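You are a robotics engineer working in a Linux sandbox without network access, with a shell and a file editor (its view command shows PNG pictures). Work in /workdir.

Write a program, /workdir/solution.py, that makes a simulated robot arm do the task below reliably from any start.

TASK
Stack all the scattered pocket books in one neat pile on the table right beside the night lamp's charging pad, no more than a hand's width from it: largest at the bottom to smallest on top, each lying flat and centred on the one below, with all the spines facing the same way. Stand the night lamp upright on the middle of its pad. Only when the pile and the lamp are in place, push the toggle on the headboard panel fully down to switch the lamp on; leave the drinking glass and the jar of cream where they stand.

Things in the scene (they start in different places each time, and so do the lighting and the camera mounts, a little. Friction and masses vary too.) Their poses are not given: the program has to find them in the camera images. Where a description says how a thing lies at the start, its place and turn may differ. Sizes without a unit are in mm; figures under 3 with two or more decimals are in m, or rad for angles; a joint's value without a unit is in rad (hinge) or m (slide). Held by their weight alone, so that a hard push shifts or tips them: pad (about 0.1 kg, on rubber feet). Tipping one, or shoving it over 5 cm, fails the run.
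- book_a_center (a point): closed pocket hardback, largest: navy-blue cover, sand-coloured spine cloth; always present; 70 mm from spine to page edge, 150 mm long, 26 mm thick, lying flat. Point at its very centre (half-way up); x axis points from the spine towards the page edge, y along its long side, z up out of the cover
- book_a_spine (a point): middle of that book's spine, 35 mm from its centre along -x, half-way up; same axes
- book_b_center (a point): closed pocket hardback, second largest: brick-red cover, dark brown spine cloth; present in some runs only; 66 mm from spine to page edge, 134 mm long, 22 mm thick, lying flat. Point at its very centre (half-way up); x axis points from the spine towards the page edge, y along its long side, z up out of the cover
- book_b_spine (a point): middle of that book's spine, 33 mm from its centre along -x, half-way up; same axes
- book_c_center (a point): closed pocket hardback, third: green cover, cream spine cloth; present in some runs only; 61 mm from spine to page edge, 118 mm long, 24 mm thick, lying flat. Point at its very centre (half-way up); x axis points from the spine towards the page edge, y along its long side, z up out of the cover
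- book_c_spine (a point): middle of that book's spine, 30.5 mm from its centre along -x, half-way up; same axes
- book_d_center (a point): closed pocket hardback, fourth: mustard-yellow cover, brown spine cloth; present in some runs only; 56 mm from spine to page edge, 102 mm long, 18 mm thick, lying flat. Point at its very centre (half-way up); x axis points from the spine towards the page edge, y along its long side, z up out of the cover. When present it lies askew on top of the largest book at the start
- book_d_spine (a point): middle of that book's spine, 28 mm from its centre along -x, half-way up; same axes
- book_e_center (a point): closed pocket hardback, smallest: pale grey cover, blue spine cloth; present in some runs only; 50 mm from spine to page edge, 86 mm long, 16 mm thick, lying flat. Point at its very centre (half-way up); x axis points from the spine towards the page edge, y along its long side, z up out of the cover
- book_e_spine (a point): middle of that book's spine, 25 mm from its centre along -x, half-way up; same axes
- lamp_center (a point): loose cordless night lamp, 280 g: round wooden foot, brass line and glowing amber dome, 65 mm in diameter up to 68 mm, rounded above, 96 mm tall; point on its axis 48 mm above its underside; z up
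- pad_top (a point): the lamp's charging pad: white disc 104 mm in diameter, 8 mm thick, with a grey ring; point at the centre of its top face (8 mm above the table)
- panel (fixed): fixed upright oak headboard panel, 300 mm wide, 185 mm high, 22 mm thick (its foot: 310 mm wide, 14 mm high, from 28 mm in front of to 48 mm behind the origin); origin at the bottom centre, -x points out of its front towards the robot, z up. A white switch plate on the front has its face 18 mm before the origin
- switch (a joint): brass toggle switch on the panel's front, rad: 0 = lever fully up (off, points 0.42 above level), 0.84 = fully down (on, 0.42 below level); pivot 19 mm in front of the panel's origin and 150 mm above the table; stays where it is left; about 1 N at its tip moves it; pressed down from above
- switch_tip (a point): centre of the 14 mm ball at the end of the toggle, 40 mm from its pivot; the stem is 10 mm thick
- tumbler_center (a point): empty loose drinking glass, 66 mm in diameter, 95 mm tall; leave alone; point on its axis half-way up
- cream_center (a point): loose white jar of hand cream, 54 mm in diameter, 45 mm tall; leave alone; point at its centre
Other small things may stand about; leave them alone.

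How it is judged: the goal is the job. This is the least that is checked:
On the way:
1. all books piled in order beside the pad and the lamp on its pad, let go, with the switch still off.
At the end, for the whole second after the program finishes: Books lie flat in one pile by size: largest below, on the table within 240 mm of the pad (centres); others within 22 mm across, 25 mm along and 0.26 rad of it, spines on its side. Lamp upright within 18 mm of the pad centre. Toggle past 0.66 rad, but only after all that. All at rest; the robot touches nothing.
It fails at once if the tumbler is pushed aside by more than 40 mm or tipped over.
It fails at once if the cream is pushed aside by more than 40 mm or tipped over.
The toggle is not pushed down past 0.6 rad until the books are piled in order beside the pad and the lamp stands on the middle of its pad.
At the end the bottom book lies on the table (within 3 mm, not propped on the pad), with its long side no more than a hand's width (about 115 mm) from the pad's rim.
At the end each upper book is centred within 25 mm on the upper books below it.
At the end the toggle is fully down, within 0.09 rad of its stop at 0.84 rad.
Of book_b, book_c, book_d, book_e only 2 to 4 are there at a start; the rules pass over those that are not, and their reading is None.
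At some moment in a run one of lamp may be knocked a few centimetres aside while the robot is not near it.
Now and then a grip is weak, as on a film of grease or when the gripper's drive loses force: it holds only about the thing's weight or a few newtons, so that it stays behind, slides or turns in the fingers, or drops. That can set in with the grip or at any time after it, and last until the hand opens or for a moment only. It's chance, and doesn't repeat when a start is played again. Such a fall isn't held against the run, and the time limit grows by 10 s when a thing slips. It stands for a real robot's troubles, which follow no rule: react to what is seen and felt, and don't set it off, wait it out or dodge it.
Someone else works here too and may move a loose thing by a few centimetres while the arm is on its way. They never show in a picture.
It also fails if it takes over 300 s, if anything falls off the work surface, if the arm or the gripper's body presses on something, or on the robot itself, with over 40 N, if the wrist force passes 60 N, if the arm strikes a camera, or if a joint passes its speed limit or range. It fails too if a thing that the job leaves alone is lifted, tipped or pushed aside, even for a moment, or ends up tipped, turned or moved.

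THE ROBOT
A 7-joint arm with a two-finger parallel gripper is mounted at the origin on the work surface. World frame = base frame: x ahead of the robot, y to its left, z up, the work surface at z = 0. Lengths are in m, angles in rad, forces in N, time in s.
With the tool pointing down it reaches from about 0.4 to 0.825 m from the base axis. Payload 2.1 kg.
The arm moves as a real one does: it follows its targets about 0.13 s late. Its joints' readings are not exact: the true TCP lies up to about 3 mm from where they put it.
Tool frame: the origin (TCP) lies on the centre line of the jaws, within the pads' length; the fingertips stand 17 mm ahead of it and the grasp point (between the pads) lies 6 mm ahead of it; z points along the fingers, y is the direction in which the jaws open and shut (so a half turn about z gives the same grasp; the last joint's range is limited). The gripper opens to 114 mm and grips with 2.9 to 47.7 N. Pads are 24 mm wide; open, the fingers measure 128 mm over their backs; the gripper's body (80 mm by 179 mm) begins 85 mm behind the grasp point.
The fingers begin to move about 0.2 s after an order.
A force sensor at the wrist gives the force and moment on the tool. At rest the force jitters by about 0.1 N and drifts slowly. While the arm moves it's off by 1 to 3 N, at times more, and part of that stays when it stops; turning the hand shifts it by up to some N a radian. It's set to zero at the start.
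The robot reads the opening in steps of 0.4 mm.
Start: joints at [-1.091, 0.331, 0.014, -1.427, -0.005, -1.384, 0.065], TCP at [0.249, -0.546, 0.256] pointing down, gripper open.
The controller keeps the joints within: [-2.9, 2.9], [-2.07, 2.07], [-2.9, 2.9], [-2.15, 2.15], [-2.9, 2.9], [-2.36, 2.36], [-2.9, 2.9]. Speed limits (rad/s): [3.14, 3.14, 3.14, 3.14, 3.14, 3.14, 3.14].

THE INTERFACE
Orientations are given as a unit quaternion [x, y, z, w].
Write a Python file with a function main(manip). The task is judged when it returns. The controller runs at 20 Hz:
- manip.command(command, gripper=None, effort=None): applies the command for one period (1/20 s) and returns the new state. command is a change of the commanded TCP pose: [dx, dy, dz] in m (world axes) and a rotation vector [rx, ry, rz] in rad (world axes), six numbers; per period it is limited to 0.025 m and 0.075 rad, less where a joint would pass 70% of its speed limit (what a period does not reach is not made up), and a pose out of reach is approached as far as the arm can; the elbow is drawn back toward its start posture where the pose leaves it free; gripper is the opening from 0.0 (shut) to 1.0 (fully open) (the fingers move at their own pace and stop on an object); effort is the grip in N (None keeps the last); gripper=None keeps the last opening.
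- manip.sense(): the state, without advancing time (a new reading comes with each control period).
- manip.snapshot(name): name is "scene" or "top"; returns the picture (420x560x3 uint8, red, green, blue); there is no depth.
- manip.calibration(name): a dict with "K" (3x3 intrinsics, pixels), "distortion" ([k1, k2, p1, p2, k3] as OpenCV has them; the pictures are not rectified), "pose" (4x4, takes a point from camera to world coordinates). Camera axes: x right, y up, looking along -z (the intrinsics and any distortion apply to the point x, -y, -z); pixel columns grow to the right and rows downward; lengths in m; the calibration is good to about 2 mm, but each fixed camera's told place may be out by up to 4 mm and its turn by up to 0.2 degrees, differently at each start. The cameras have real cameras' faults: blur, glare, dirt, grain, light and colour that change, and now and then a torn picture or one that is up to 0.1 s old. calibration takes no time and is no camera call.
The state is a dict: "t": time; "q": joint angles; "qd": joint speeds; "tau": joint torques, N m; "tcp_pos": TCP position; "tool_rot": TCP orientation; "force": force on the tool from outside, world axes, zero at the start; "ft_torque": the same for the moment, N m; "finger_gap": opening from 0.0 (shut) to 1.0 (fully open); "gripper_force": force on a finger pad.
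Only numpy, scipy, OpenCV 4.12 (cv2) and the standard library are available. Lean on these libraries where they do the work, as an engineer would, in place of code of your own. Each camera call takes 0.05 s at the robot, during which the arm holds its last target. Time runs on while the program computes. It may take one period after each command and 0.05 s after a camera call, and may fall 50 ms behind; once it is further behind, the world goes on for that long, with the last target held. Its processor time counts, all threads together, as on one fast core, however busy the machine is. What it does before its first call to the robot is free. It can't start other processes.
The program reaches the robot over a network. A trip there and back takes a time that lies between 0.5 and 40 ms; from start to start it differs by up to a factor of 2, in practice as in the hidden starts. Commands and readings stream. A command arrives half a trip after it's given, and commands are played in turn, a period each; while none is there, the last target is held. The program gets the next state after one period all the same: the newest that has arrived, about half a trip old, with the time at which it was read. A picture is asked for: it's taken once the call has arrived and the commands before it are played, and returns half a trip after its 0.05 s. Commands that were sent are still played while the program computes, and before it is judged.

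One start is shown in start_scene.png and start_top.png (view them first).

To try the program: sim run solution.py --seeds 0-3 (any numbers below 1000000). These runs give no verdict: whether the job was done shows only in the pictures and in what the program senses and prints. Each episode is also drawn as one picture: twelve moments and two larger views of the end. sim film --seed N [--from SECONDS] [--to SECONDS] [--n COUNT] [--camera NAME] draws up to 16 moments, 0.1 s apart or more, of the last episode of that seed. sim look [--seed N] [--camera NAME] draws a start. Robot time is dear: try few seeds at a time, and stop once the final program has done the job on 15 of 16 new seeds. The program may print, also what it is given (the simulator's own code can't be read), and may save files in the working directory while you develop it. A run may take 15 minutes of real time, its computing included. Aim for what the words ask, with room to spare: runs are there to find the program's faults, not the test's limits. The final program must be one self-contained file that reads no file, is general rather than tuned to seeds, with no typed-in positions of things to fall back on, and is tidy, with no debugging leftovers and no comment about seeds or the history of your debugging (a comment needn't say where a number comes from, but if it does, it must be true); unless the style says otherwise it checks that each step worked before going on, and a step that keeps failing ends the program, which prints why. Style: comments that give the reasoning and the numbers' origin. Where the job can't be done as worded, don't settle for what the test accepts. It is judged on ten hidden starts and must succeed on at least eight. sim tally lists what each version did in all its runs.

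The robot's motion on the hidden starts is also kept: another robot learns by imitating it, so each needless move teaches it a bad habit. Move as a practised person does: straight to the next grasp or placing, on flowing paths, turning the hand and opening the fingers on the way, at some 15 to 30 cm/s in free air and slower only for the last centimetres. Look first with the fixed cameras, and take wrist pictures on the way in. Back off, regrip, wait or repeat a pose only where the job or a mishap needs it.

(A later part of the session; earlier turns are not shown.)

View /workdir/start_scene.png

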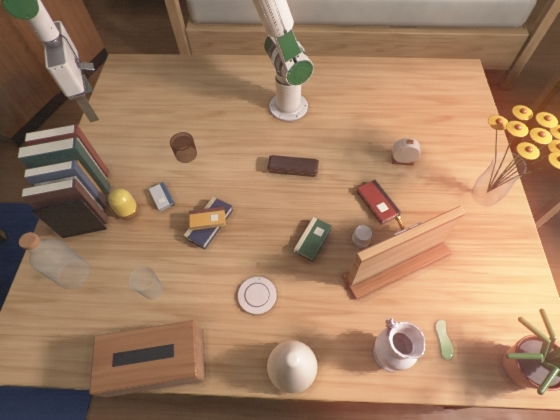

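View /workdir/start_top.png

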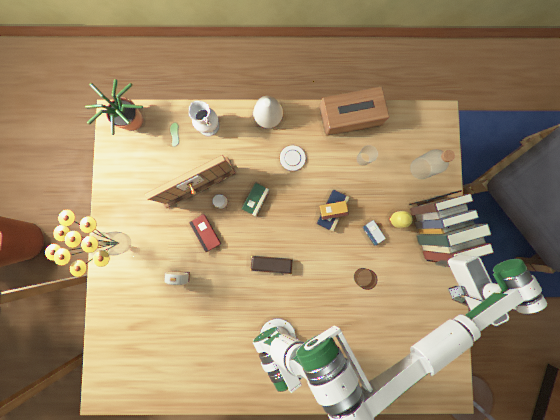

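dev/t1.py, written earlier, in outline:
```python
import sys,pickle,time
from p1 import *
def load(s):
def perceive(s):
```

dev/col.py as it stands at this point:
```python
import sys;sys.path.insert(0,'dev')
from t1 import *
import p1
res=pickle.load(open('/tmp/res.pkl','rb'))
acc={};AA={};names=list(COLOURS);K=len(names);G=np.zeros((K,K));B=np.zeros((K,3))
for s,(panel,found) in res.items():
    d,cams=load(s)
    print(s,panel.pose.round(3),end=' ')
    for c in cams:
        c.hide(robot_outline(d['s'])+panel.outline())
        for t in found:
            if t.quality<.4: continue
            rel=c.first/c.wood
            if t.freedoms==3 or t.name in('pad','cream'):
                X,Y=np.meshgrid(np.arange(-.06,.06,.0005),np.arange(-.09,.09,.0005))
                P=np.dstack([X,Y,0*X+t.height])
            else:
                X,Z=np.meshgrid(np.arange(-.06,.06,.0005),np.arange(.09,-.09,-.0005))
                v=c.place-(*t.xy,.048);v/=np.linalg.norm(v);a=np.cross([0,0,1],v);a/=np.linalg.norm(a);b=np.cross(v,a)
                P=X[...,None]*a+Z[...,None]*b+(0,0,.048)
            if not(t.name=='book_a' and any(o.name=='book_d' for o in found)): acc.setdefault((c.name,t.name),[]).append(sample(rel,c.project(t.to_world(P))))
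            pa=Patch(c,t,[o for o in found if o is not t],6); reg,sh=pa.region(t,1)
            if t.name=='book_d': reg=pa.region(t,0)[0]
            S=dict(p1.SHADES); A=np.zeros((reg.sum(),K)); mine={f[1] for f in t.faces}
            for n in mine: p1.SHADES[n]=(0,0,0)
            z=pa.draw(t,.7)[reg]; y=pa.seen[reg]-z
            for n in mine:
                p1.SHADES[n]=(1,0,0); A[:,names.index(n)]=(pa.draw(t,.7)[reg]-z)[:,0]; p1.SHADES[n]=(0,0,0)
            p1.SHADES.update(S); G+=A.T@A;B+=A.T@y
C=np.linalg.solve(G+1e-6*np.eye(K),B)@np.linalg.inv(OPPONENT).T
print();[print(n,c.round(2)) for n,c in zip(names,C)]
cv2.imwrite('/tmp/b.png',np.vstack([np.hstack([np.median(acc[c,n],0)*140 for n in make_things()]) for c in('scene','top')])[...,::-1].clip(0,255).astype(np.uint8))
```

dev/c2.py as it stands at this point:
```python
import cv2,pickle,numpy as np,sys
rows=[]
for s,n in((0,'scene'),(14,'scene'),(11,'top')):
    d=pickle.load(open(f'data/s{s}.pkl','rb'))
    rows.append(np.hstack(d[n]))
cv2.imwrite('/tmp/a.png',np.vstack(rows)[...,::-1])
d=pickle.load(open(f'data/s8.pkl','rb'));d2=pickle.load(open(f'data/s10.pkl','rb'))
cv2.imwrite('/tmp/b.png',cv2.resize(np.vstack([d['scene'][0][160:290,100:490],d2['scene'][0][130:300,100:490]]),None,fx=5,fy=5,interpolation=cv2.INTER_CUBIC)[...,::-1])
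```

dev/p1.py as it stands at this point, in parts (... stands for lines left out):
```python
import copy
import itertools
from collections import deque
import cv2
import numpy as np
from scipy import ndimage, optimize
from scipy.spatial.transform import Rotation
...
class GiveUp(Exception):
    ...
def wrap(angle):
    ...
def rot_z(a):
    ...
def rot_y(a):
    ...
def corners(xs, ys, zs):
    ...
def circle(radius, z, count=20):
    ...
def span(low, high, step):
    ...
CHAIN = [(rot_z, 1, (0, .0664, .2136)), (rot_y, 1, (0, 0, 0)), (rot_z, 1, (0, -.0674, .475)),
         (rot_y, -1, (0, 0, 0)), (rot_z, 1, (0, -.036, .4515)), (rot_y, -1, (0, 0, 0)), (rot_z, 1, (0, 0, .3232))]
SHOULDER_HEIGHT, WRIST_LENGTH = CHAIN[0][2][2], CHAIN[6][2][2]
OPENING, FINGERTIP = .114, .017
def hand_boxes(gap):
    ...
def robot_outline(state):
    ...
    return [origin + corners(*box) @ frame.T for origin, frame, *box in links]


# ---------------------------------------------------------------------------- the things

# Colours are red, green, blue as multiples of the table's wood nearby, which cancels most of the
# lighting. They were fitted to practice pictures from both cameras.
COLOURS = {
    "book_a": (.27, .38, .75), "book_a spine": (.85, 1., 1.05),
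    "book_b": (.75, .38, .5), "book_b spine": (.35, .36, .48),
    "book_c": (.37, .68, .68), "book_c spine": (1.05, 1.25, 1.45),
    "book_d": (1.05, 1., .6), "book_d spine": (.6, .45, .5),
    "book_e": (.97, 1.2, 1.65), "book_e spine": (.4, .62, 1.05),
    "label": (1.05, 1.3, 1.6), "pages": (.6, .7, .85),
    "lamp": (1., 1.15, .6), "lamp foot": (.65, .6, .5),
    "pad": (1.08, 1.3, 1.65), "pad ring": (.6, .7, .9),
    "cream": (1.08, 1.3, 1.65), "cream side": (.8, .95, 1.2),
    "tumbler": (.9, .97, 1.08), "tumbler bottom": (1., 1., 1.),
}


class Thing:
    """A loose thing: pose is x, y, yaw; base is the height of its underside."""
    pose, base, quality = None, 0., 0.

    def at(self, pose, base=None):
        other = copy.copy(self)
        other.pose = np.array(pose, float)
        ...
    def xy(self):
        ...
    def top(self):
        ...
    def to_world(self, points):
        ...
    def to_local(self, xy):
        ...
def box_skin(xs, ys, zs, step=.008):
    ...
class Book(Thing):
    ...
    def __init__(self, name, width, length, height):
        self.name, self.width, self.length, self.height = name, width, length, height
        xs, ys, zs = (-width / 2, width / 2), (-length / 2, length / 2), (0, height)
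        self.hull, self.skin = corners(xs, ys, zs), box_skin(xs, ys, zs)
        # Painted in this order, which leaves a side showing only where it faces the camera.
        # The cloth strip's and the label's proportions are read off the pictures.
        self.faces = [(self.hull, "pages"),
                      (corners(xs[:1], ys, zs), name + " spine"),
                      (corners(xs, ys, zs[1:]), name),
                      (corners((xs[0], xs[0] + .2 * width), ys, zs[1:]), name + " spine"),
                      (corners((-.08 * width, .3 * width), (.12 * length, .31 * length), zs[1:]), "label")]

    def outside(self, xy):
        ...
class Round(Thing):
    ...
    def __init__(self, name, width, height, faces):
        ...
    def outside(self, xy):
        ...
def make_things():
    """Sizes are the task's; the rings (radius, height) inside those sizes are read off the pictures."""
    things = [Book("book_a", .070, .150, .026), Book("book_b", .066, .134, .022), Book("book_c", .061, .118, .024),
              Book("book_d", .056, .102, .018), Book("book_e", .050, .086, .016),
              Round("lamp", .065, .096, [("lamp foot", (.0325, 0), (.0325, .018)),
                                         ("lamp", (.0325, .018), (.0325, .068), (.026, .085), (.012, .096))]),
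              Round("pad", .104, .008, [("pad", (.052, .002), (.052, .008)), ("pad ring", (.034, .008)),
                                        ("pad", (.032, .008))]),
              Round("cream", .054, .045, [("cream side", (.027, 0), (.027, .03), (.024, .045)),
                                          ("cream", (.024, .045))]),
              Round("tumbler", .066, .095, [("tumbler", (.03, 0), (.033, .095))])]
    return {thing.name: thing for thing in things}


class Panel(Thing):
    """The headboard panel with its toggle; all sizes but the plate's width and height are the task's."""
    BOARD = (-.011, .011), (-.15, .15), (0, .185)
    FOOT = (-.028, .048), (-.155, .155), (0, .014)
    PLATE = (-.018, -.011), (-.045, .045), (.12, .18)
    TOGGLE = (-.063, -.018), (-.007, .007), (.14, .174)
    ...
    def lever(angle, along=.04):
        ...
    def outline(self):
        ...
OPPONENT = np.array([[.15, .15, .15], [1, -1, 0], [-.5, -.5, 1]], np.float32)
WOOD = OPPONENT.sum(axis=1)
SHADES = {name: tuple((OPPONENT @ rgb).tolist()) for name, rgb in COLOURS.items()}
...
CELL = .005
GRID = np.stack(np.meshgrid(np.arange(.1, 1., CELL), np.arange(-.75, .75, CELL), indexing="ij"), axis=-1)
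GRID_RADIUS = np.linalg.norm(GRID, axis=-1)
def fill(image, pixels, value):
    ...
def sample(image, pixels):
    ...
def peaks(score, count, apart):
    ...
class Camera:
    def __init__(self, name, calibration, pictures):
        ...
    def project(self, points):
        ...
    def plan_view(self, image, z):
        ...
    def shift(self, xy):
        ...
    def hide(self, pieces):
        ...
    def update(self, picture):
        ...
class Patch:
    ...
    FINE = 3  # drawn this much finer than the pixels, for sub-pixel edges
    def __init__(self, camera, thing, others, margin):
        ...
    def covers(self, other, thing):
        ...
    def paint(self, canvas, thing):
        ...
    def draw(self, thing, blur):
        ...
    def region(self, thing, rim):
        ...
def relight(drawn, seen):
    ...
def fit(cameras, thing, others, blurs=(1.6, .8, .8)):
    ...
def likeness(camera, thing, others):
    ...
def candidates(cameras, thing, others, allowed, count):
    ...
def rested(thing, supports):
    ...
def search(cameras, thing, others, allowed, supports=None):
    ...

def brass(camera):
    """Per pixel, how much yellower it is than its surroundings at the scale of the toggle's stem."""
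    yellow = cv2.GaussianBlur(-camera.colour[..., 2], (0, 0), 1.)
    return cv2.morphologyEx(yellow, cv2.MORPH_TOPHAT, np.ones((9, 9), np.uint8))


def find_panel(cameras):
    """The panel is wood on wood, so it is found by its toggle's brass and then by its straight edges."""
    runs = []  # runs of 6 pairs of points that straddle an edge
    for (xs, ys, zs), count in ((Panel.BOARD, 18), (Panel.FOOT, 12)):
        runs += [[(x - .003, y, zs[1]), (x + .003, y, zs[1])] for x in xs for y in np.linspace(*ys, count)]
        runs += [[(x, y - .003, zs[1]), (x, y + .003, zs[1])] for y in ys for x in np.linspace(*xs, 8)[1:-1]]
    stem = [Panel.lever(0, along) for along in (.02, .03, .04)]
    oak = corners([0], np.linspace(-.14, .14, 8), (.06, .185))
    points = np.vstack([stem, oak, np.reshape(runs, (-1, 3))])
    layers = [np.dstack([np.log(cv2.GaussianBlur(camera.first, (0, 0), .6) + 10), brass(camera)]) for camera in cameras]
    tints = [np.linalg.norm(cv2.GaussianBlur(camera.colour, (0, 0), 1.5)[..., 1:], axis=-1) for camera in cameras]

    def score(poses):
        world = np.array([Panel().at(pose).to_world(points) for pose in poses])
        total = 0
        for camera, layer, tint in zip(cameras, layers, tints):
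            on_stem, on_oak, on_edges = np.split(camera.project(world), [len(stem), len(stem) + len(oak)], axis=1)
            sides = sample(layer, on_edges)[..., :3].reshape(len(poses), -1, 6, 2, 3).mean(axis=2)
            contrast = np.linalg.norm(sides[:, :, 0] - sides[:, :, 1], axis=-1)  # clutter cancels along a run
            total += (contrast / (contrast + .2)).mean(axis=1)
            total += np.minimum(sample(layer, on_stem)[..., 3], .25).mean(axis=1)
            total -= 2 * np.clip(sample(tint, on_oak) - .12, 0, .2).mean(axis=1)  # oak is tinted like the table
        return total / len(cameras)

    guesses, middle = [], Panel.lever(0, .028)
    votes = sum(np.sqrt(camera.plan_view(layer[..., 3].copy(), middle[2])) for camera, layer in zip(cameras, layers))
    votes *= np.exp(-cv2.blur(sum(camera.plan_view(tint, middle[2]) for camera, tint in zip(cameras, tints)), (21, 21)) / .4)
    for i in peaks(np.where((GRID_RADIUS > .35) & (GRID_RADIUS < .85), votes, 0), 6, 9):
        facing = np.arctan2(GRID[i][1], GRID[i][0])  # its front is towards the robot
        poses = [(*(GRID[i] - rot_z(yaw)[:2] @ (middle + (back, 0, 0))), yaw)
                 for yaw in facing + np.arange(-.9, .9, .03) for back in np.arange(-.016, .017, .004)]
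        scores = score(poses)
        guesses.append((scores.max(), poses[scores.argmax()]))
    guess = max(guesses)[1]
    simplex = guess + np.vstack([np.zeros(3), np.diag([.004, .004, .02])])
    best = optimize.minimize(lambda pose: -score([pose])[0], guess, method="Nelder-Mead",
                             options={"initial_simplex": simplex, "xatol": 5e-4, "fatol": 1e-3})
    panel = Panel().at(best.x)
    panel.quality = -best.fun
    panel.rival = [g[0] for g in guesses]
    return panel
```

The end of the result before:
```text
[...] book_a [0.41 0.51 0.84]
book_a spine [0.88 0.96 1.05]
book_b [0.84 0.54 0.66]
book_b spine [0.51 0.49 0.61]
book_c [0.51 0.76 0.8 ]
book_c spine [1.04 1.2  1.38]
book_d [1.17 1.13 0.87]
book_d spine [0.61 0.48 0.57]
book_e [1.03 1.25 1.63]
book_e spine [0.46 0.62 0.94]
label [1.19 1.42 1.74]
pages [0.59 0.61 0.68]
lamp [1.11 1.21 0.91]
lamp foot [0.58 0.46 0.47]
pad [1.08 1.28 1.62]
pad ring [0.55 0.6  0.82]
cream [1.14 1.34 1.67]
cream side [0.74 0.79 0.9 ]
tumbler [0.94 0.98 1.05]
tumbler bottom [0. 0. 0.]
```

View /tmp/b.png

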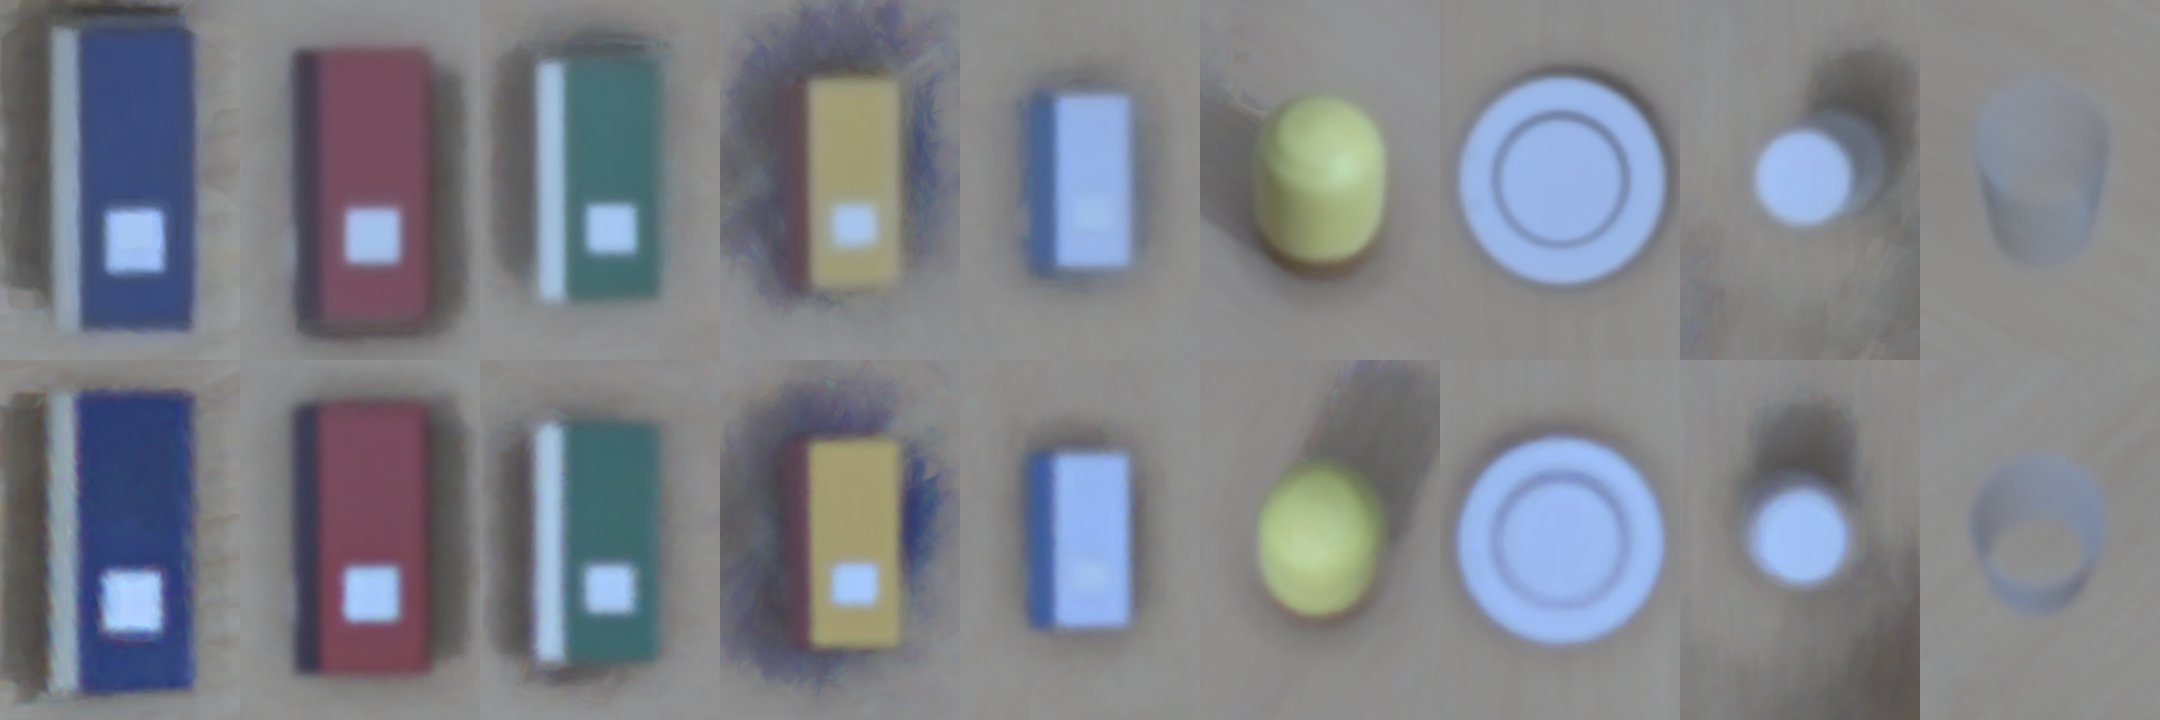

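```bash
cd /workdir; export OMP_NUM_THREADS=1; cat > dev/pan.py <<'E'
import sys;sys.path.insert(0,'dev')
from t1 import *
res=pickle.load(open('/tmp/res.pkl','rb'))
rows=[]
for s in(4,8,24,45):
    d,cams=load(s);r=[]
    for c in cams:
        r+=[c.plan_view(c.first,.161)[::-1,::-1][20:160,:180],c.plan_view(brass(c),.161)[::-1,::-1,None][20:160,:180].repeat(3,2)*700]
    rows.append(np.hstack(r))
a=cv2.resize(np.vstack(rows),None,fx=2,fy=2)
acc={}
for s,(p,f) in res.items():
    if s in(4,8,24,45): continue
    d,cams=load(s)
    for c in cams:
        Y,Z=np.meshgrid(np.arange(.18,-.18,-.001),np.arange(.22,-.02,-.001))
        acc.setdefault(c.name+'f',[]).append(sample(c.first/c.wood,c.project(p.to_world(np.dstack([0*Y-.018,Y,Z])))))
        acc.setdefault(c.name+'t',[]).append(sample(c.first/c.wood,c.project(p.to_world(np.dstack([Z-.1,Y,0*Y+.185])))))
b=np.hstack([np.median(v,0)*140 for v in acc.values()])
cv2.imwrite('/tmp/b.png',np.vstack([a,b[:,:1440]])[...,::-1].clip(0,255).astype(np.uint8))
E
python3 dev/pan.py
```

View /tmp/b.png

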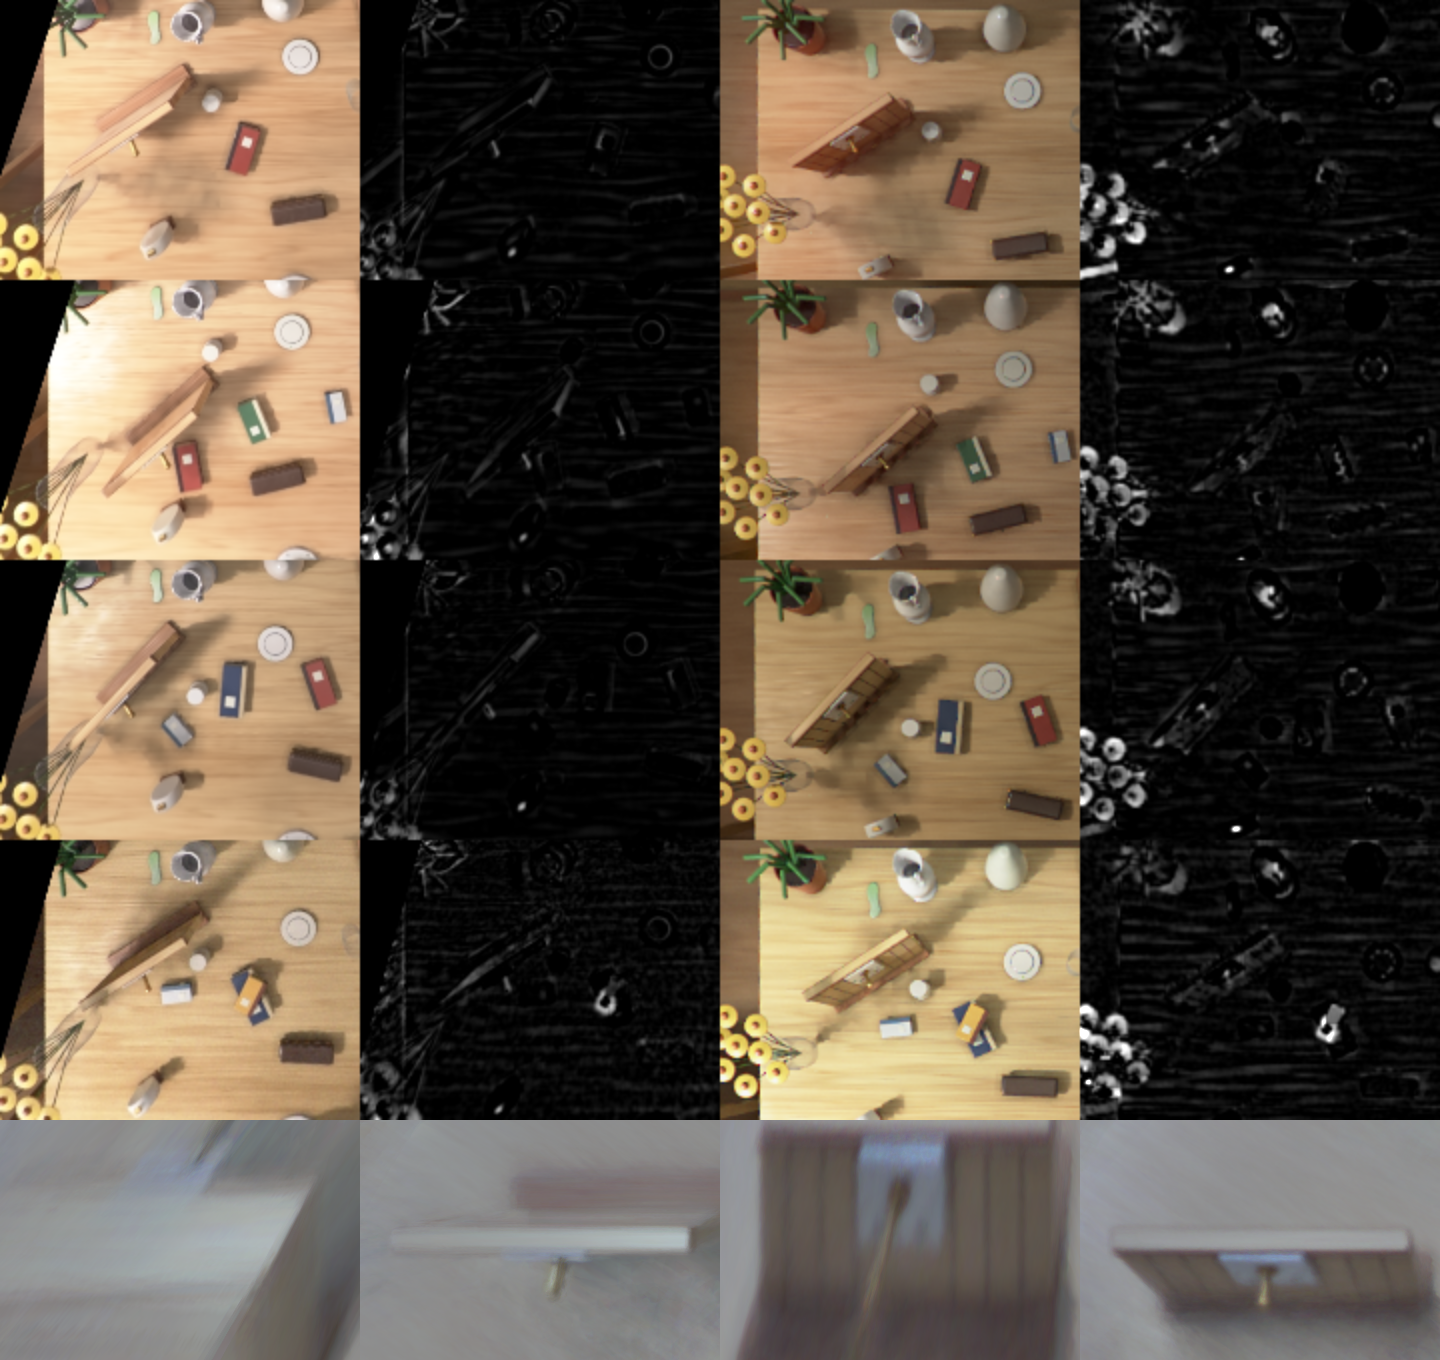

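```bash
cd /workdir; python3 - <<'E'
s=open('dev/p1.py').read()
i=s.index('def find_panel')
s=s[:i]+'''def panel_score(cameras, layers, poses):
    """How well each pose explains the pictures: straight edges, a white plate and a brass stem."""
    runs = []  # runs of 6 pairs of points that straddle an edge
    for (xs, ys, zs), count in ((Panel.BOARD, 18), (Panel.FOOT, 12)):
        runs += [[(x - .003, y, zs[1]), (x + .003, y, zs[1])] for x in xs for y in np.linspace(*ys, count)]
        runs += [[(x, y - .003, zs[1]), (x, y + .003, zs[1])] for y in ys for x in np.linspace(*xs, 8)[1:-1]]
    stem = [Panel.lever(0, along) for along in (.02, .03, .04)]
    plate = corners([-.018], (-.06, .06, -.03, .03), (.14, .175))  # first beside it, then on it
    points = np.vstack([stem, plate, np.reshape(runs, (-1, 3))])
    poses = np.asarray(poses)
    flat = (points[:, 0] + 1j * points[:, 1]) * np.exp(1j * poses[:, 2:]) + poses[:, :1] + 1j * poses[:, 1:2]
    world = np.stack([flat.real, flat.imag, np.broadcast_to(points[:, 2], flat.shape)], axis=-1).astype(np.float32)
    total = 0
    for camera, layer in zip(cameras, layers):
        on_stem, on_plate, on_edges = np.split(sample(layer, camera.project(world)), [3, 11], axis=1)
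        sides = on_edges[..., :3].reshape(len(poses), -1, 6, 2, 3)
        steps = sides[..., 0, :] - sides[..., 1, :]
        contrast, scatter = np.linalg.norm(steps.mean(axis=2), axis=-1), np.linalg.norm(steps.std(axis=2), axis=-1)
        total += (contrast / (contrast + scatter + .1)).mean(axis=1)  # clutter has contrast too, but uneven
        total += np.minimum(on_stem[..., 3], .15).mean(axis=1)
        if camera.name == "top":  # the other camera looks at the panel's back
            blue = on_plate[..., 2] - on_plate[..., 0]
            total += np.clip(np.median(blue[:, 4:], axis=1) - blue[:, :4].max(axis=1), -.1, .15)
    return total / len(cameras)


def find_panel(cameras):
    """The panel is wood on wood, so every long straight line is tried as one of its top edges."""
    layers = [np.dstack([np.log(cv2.GaussianBlur(c.first, (0, 0), .6) + 10), brass(c)]) for c in cameras]
    lines = []
    for camera in cameras:
        plan = camera.plan_view(camera.first.mean(axis=2), Panel.BOARD[2][1])
        found = cv2.createLineSegmentDetector().detect(np.clip(plan, 0, 255).astype(np.uint8))[0]
        lines += [] if found is None else list(found.reshape(-1, 2, 2)[..., ::-1] * CELL + GRID[0, 0])
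    poses = []
    for a, b in lines:
        middle, length = (a + b) / 2, np.linalg.norm(b - a)
        normal = np.array([b[1] - a[1], a[0] - b[0]]) / length
        normal *= np.sign(normal @ middle)
        # The panel's front is towards the robot, and its toggle is within reach.
        if .09 < length < .34 and .45 < normal @ middle and np.linalg.norm(middle) < .9:
            yaw, slack = np.arctan2(normal[1], normal[0]), max(.15 - length / 2, 0) + .012
            poses += [(*(middle - rot_z(yaw)[:2, :2] @ (x, y)), yaw)
                      for x in Panel.BOARD[0] for y in span(-slack, slack, .008)]
    if not poses:
        return None
    scores, results = panel_score(cameras, layers, poses), []
    for _ in range(3):
        guess = poses[scores.argmax()]
        scores[np.linalg.norm((np.array(poses) - guess)[:, :2], axis=1) < .015] = -1
        simplex = guess + np.vstack([np.zeros(3), np.diag([.004, .004, .02])])
        results.append(optimize.minimize(lambda pose: -panel_score(cameras, layers, [pose])[0], guess,
                                         method="Nelder-Mead",
                                         options={"initial_simplex": simplex, "xatol": 1e-3, "fatol": 2e-3}))
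    best = min(results, key=lambda result: result.fun)
    panel = Panel().at(best.x)
    panel.quality = -best.fun
    panel.rival = [len(poses),scores[np.linalg.norm((np.array(poses) - best.x)[:, :2], axis=1) > .1].max(initial=0)]+[-r.fun for r in results]
    return panel
'''
i=s.index('COLOURS = {');j=s.index('class Thing')
s=s[:i]+'''COLOURS = {
    "book_a": (.39, .49, .85), "book_a spine": (.9, .98, 1.08),
    "book_b": (.84, .52, .64), "book_b spine": (.49, .46, .59),
    "book_c": (.49, .75, .79), "book_c spine": (1.07, 1.24, 1.44),
    "book_d": (1.18, 1.14, .85), "book_d spine": (.61, .47, .56),
    "book_e": (1.03, 1.25, 1.63), "book_e spine": (.46, .62, .96),
    "label": (1.15, 1.37, 1.66), "pages": (.59, .61, .68),
    "lamp": (1.11, 1.22, .88), "lamp foot": (.58, .46, .47),
    "pad": (1.08, 1.28, 1.62), "pad ring": (.55, .6, .82),
    "cream": (1.14, 1.34, 1.67), "cream side": (.74, .79, .9),
    "tumbler": (.93, .98, 1.07),
}


'''+s[j:]
s=s.replace("xs[0] + .2 * width","xs[0] + .0125").replace("(-.08 * width, .3 * width), (.12 * length, .31 * length)","(-.1 * width, .3 * width), (.1 * length, .3 * length)")
s=s.replace("(.03, 0), (.033, .095)","(.027, 0), (.033, .095)").replace("(.12, .18)","(.105, .185)")
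s=s.replace('("pad ring", (.034, .008))','("pad ring", (.0335, .008))').replace('("pad", (.032, .008))','("pad", (.0305, .008))')
open('dev/p1.py','w').write(s)
E
export OMP_NUM_THREADS=1; python3 dev/t1.py 0 48; python3 dev/col.py | head -1
```

```text
amp 0.55 | pad 0.78 | k_d 0.60 | k_a 0.71 | k_b 0.69 | k_c 0.63 | eam 0.80 | k_e 0.85 | ler 0.32 | 0 panel 0.68 [2.404e+03 3.900e-01 6.700e-01 5.200e-01 6.800e-01] t 1.94 2.70
amp 0.63 | pad 0.83 | k_d 0.50 | k_a 0.62 | k_b 0.08 | k_c 0.75 | eam 0.67 | k_e 0.81 | ler 0.52 | 1 panel 0.65 [2.092e+03 3.400e-01 6.500e-01 5.200e-01 3.600e-01] t 0.43 3.69
amp 0.59 | pad 0.84 | k_d 0.61 | k_a 0.77 | k_b 0.07 | k_c 0.76 | eam 0.86 | k_e 0.75 | ler 0.40 | 2 panel 0.74 [2.11e+03 4.30e-01 7.40e-01 7.40e-01 4.80e-01] t 0.59 2.48
amp 0.65 | pad 0.92 | k_d 0.62 | k_a 0.58 | k_b 0.82 | k_c 0.14 | eam 0.89 | k_e 0.91 | ler 0.52 | 3 panel 0.71 [2.01e+03 3.90e-01 7.10e-01 7.00e-01 5.30e-01] t 0.79 3.23
amp 0.54 | pad 0.88 | k_d 0.53 | k_a 0.82 | k_b 0.76 | k_c 0.16 | eam 0.85 | k_e 0.30 | ler 0.46 | 4 panel 0.66 [2.368e+03 4.100e-01 6.600e-01 5.000e-01 4.800e-01] t 1.33 2.78
amp 0.70 | pad 0.92 | k_d 0.62 | k_a 0.82 | k_b 0.85 | k_c 0.75 | eam 0.77 | k_e 0.86 | ler 0.39 | 5 panel 0.66 [1.974e+03 3.700e-01 6.600e-01 4.200e-01 6.000e-01] t 0.69 2.70
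amp 0.64 | pad 0.92 | k_d 0.63 | k_a 0.77 | k_b 0.68 | k_c 0.10 | eam 0.89 | k_e 0.89 | ler 0.40 | 6 panel 0.71 [1.91e+03 4.30e-01 7.10e-01 7.10e-01 7.10e-01] t 1.82 2.48
amp 0.57 | pad 0.88 | k_d 0.62 | k_a 0.67 | k_b 0.08 | k_c 0.75 | eam 0.86 | k_e 0.86 | ler 0.46 | 7 panel 0.73 [2.702e+03 3.900e-01 7.300e-01 6.800e-01 4.900e-01] t 2.20 2.41
amp 0.66 | pad 0.91 | k_d 0.54 | k_a 0.65 | k_b 0.76 | k_c 0.70 | eam 0.86 | k_e 0.90 | ler 0.35 | 8 panel 0.66 [2.18e+03 4.10e-01 6.60e-01 6.60e-01 4.40e-01] t 0.81 2.42
amp 0.56 | pad 0.85 | k_d 0.58 | k_a 0.75 | k_b 0.75 | k_c 0.68 | eam 0.82 | k_e 0.82 | ler 0.22 | 9 panel 0.64 [1.746e+03 3.800e-01 6.400e-01 6.400e-01 5.000e-01] t 1.35 2.90
amp 0.67 | pad 0.94 | k_d 0.62 | k_a 0.73 | k_b 0.85 | k_c 0.72 | eam 0.89 | k_e 0.88 | ler 0.44 | 10 panel 0.66 [2.196e+03 4.100e-01 6.500e-01 6.600e-01 6.000e-01] t 1.19 2.68
amp 0.60 | pad 0.95 | k_d 0.51 | k_a 0.75 | k_b 0.85 | k_c 0.78 | eam 0.29 | k_e 0.91 | ler 0.50 | 11 panel 0.49 [2.15e+03 3.40e-01 4.90e-01 3.80e-01 3.60e-01] t 0.87 2.66
amp 0.65 | pad 0.93 | k_d 0.63 | k_a 0.75 | k_b 0.80 | k_c 0.76 | eam 0.75 | k_e 0.90 | ler 0.44 | 12 panel 0.64 [1.752e+03 4.200e-01 6.400e-01 5.400e-01 6.100e-01] t 0.77 2.43
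amp 0.61 | pad 0.83 | k_d 0.53 | k_a 0.67 | k_b 0.78 | k_c 0.84 | eam 0.84 | k_e 0.89 | ler 0.49 | 13 panel 0.64 [1.736e+03 3.900e-01 6.100e-01 6.400e-01 6.400e-01] t 0.55 2.46
amp 0.68 | pad 0.94 | k_d 0.53 | k_a 0.68 | k_b 0.87 | k_c 0.12 | eam 0.85 | k_e 0.42 | ler 0.27 | 14 panel 0.67 [2.096e+03 3.600e-01 6.700e-01 4.800e-01 6.700e-01] t 0.85 2.35
amp 0.73 | pad 0.92 | k_d 0.62 | k_a 0.76 | k_b 0.07 | k_c 0.76 | eam 0.34 | k_e 0.91 | ler 0.53 | 15 panel 0.63 [1.928e+03 3.500e-01 6.200e-01 6.300e-01 4.300e-01] t 0.64 2.16
amp 0.62 | pad 0.84 | k_d 0.00 | k_a 0.75 | k_b 0.70 | k_c 0.61 | eam 0.76 | k_e 0.53 | ler 0.45 | 16 panel 0.57 [1.5e+03 3.5e-01 5.7e-01 5.3e-01 5.6e-01] t 0.49 2.19
amp 0.60 | pad 0.87 | k_d 0.47 | k_a 0.68 | k_b 0.71 | k_c 0.10 | eam 0.77 | k_e 0.76 | ler 0.30 | 17 panel 0.63 [2.436e+03 3.800e-01 6.300e-01 6.200e-01 4.300e-01] t 1.26 2.35
amp 0.54 | pad 0.93 | k_d 0.58 | k_a 0.59 | k_b 0.86 | k_c 0.81 | eam 0.80 | k_e 0.86 | ler 0.40 | 18 panel 0.57 [1.816e+03 3.600e-01 5.600e-01 4.600e-01 5.700e-01] t 0.42 2.89
amp 0.61 | pad 0.79 | k_d 0.56 | k_a 0.74 | k_b 0.69 | k_c 0.63 | eam 0.85 | k_e 0.85 | ler 0.37 | 19 panel 0.61 [2.164e+03 3.800e-01 6.100e-01 4.500e-01 4.800e-01] t 0.91 2.72
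amp 0.67 | pad 0.93 | k_d 0.58 | k_a 0.75 | k_b 0.78 | k_c 0.80 | eam 0.86 | k_e 0.93 | ler 0.49 | 20 panel 0.69 [2.008e+03 4.000e-01 6.900e-01 5.000e-01 6.700e-01] t 1.53 2.93
amp 0.63 | pad 0.87 | k_d 0.56 | k_a 0.78 | k_b 0.80 | k_c 0.79 | eam 0.81 | k_e 0.78 | ler 0.38 | 21 panel 0.60 [1.69e+03 3.80e-01 6.00e-01 6.00e-01 4.10e-01] t 1.95 2.43
amp 0.63 | pad 0.88 | k_d 0.63 | k_a 0.65 | k_b 0.78 | k_c 0.81 | eam 0.82 | k_e 0.91 | ler 0.33 | 22 panel 0.74 [1.66e+03 3.70e-01 7.40e-01 5.70e-01 7.40e-01] t 1.00 2.65
amp 0.66 | pad 0.94 | k_d 0.07 | k_a 0.78 | k_b 0.05 | k_c 0.69 | eam 0.89 | k_e 0.94 | ler 0.46 | 23 panel 0.66 [1.64e+03 3.90e-01 6.60e-01 5.10e-01 6.60e-01] t 0.79 2.97
amp 0.66 | pad 0.90 | k_d 0.03 | k_a 0.79 | k_b 0.78 | k_c 0.12 | eam 0.85 | k_e 0.83 | ler 0.47 | 24 panel 0.63 [1.784e+03 3.800e-01 6.300e-01 6.200e-01 5.400e-01] t 0.68 2.46
amp 0.72 | pad 0.91 | k_d 0.68 | k_a 0.58 | k_b 0.85 | k_c 0.83 | eam 0.34 | k_e 0.91 | ler 0.49 | 25 panel 0.65 [1.72e+03 3.90e-01 6.50e-01 4.40e-01 4.60e-01] t 1.00 2.40
amp 0.65 | pad 0.87 | k_d 0.51 | k_a 0.71 | k_b 0.79 | k_c 0.70 | eam 0.79 | k_e 0.86 | ler 0.41 | 26 panel 0.60 [1.514e+03 3.700e-01 5.900e-01 6.000e-01 5.300e-01] t 1.25 3.21
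amp 0.41 | pad 0.88 | k_d 0.56 | k_a 0.74 | k_b 0.75 | k_c 0.72 | eam 0.86 | k_e 0.28 | ler 0.15 | 27 panel 0.66 [2.004e+03 3.900e-01 6.300e-01 6.600e-01 6.400e-01] t 1.61 2.62
amp 0.63 | pad 0.90 | k_d 0.61 | k_a 0.85 | k_b 0.84 | k_c 0.82 | eam 0.87 | k_e 0.91 | ler 0.41 | 28 panel 0.63 [2.006e+03 4.100e-01 6.300e-01 4.400e-01 6.100e-01] t 1.55 2.48
amp 0.74 | pad 0.91 | k_d 0.61 | k_a 0.57 | k_b 0.83 | k_c 0.80 | eam 0.86 | k_e 0.82 | ler 0.34 | 29 panel 0.58 [1.964e+03 3.500e-01 5.800e-01 4.500e-01 3.800e-01] t 0.75 3.13
amp 0.70 | pad 0.89 | k_d 0.57 | k_a 0.69 | k_b 0.83 | k_c 0.10 | eam 0.64 | k_e 0.52 | ler 0.46 | 30 panel 0.62 [2.418e+03 3.600e-01 6.200e-01 5.300e-01 6.200e-01] t 2.15 2.75
amp 0.58 | pad 0.85 | k_d 0.53 | k_a 0.50 | k_b 0.75 | k_c 0.60 | eam 0.75 | k_e 0.87 | ler 0.50 | 31 panel 0.64 [2.048e+03 4.000e-01 6.400e-01 6.300e-01 6.300e-01] t 1.29 2.40
amp 0.65 | pad 0.84 | k_d 0.56 | k_a 0.72 | k_b 0.70 | k_c 0.11 | eam 0.83 | k_e 0.89 | ler 0.41 | 32 panel 0.59 [1.66e+03 3.80e-01 5.90e-01 5.90e-01 5.70e-01] t 0.82 2.18
amp 0.68 | pad 0.95 | k_d 0.59 | k_a 0.80 | k_b 0.83 | k_c 0.76 | eam 0.92 | k_e 0.94 | ler 0.41 | 33 panel 0.73 [2.014e+03 4.000e-01 7.300e-01 7.300e-01 5.100e-01] t 1.00 2.45
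amp 0.68 | pad 0.93 | k_d -0.01 | k_a 0.86 | k_b 0.71 | k_c 0.10 | eam 0.91 | k_e 0.94 | ler 0.45 | 34 panel 0.70 [1.736e+03 4.100e-01 7.000e-01 5.800e-01 4.900e-01] t 1.59 2.93
amp 0.69 | pad 0.91 | k_d 0.62 | k_a 0.81 | k_b 0.82 | k_c 0.67 | eam 0.83 | k_e 0.90 | ler 0.53 | 35 panel 0.60 [2.314e+03 3.800e-01 6.000e-01 6.000e-01 5.300e-01] t 2.01 2.55
amp 0.67 | pad 0.89 | k_d 0.08 | k_a 0.69 | k_b 0.78 | k_c 0.15 | eam 0.32 | k_e 0.84 | ler 0.43 | 36 panel 0.68 [2.044e+03 3.600e-01 6.800e-01 6.800e-01 5.500e-01] t 1.73 2.82
amp 0.54 | pad 0.92 | k_d 0.53 | k_a 0.78 | k_b 0.88 | k_c 0.10 | eam 0.92 | k_e 0.27 | ler 0.43 | 37 panel 0.73 [1.86e+03 4.00e-01 7.30e-01 5.40e-01 7.30e-01] t 0.47 2.27
amp 0.58 | pad 0.79 | k_d 0.53 | k_a 0.78 | k_b 0.70 | k_c 0.69 | eam 0.80 | k_e 0.80 | ler 0.21 | 38 panel 0.64 [2.59e+03 3.70e-01 6.40e-01 6.30e-01 4.00e-01] t 2.04 2.37
amp 0.71 | pad 0.89 | k_d 0.59 | k_a 0.58 | k_b 0.83 | k_c 0.76 | eam 0.77 | k_e 0.85 | ler 0.36 | 39 panel 0.68 [1.8e+03 3.6e-01 6.8e-01 6.7e-01 5.4e-01] t 0.69 2.55
amp 0.69 | pad 0.86 | k_d 0.50 | k_a 0.65 | k_b 0.00 | k_c 0.71 | eam 0.80 | k_e 0.18 | ler 0.34 | 40 panel 0.64 [1.812e+03 4.000e-01 6.400e-01 6.200e-01 4.400e-01] t 0.97 2.44
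amp 0.73 | pad 0.94 | k_d 0.65 | k_a 0.81 | k_b 0.80 | k_c 0.12 | eam 0.89 | k_e 0.30 | ler 0.49 | 41 panel 0.63 [1.8e+03 3.5e-01 6.3e-01 4.4e-01 6.3e-01] t 0.86 2.50
amp 0.63 | pad 0.96 | k_d 0.64 | k_a 0.66 | k_b 0.88 | k_c 0.82 | eam 0.91 | k_e 0.89 | ler 0.60 | 42 panel 0.69 [1.808e+03 3.500e-01 6.900e-01 6.900e-01 5.100e-01] t 0.77 2.51
amp 0.76 | pad 0.95 | k_d 0.08 | k_a 0.86 | k_b 0.08 | k_c 0.68 | eam 0.91 | k_e 0.92 | ler 0.48 | 43 panel 0.66 [1.752e+03 3.900e-01 6.600e-01 6.600e-01 5.100e-01] t 1.13 2.07
amp 0.73 | pad 0.93 | k_d 0.61 | k_a 0.75 | k_b 0.85 | k_c 0.75 | eam 0.85 | k_e 0.87 | ler 0.42 | 44 panel 0.56 [1.888e+03 3.600e-01 5.600e-01 5.600e-01 4.400e-01] t 2.03 2.12
amp 0.57 | pad 0.80 | k_d 0.52 | k_a 0.70 | k_b 0.13 | k_c 0.14 | eam 0.80 | k_e 0.72 | ler 0.36 | 45 panel 0.69 [2.216e+03 4.500e-01 6.900e-01 6.900e-01 5.000e-01] t 3.34 2.27
amp 0.67 | pad 0.96 | k_d 0.04 | k_a 0.87 | k_b 0.11 | k_c 0.69 | eam 0.87 | k_e 0.94 | ler 0.54 | 46 panel 0.70 [2.062e+03 4.200e-01 6.800e-01 7.000e-01 4.300e-01] t 1.40 2.47
amp 0.61 | pad 0.86 | k_d 0.60 | k_a 0.73 | k_b 0.09 | k_c 0.65 | eam 0.83 | k_e 0.83 | ler 0.39 | 47 panel 0.67 [1.82e+03 4.10e-01 6.70e-01 6.70e-01 6.70e-01] t 0.72 3.91
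0 [0.543 0.447 0.599] 1 [0.556 0.435 0.846] 2 [0.56  0.456 0.539] 3 [0.528 0.387 0.768] 4 [0.569 0.436 0.59 ] 5 [0.562 0.391 0.41 ] 6 [0.509 0.424 0.69 ] 7 [0.611 0.396 0.458] 8 [0.477 0.363 0.737] 9 [0.567 0.38  0.677] 10 [0.563 0.427 0.453] 11 [0.534 0.416 0.649] 12 [0.585 0.426 0.589] 13 [0.615 0.367 0.576] 14 [0.562 0.401 0.681] 15 [0.531 0.395 0.428] 16 [0.575 0.33  0.495] 17 [0.589 0.398 0.44 ] 18 [0.483 0.415 0.542] 19 [0.506 0.348 0.336] 20 [0.6   0.342 0.496] 21 [0.627 0.345 0.542] 22 [0.58  0.372 0.507] 23 [0.535 0.439 0.734] 24 [0.553 0.452 0.823] 25 [0.527 0.448 0.611] 26 [0.62  0.283 0.493] 27 [0.531 0.393 0.584] 28 [0.567 0.335 0.272] 29 [0.521 0.367 0.498] 30 [0.533 0.436 0.666] 31 [0.6   0.362 0.648] 32 [0.58  0.427 0.599] 33 [0.59  0.408 0.529] 34 [0.484 0.402 0.622] 35 [0.535 0.478 0.816] 36 [0.498 0.332 0.618] 37 [0.624 0.316 0.615] 38 [0.495 0.432 0.662] 39 [0.485 0.393 0.626] 40 [0.501 0.427 0.501] 41 [0.585 0.436 0.569] 42 [0.51  0.438 0.738] 43 [0.535 0.478 0.777] 44 [0.523 0.453 0.905] 45 [0.581 0.402 0.562] 46 [0.52  0.452 0.73 ] 47 [0.524 0.452 0.565]
```

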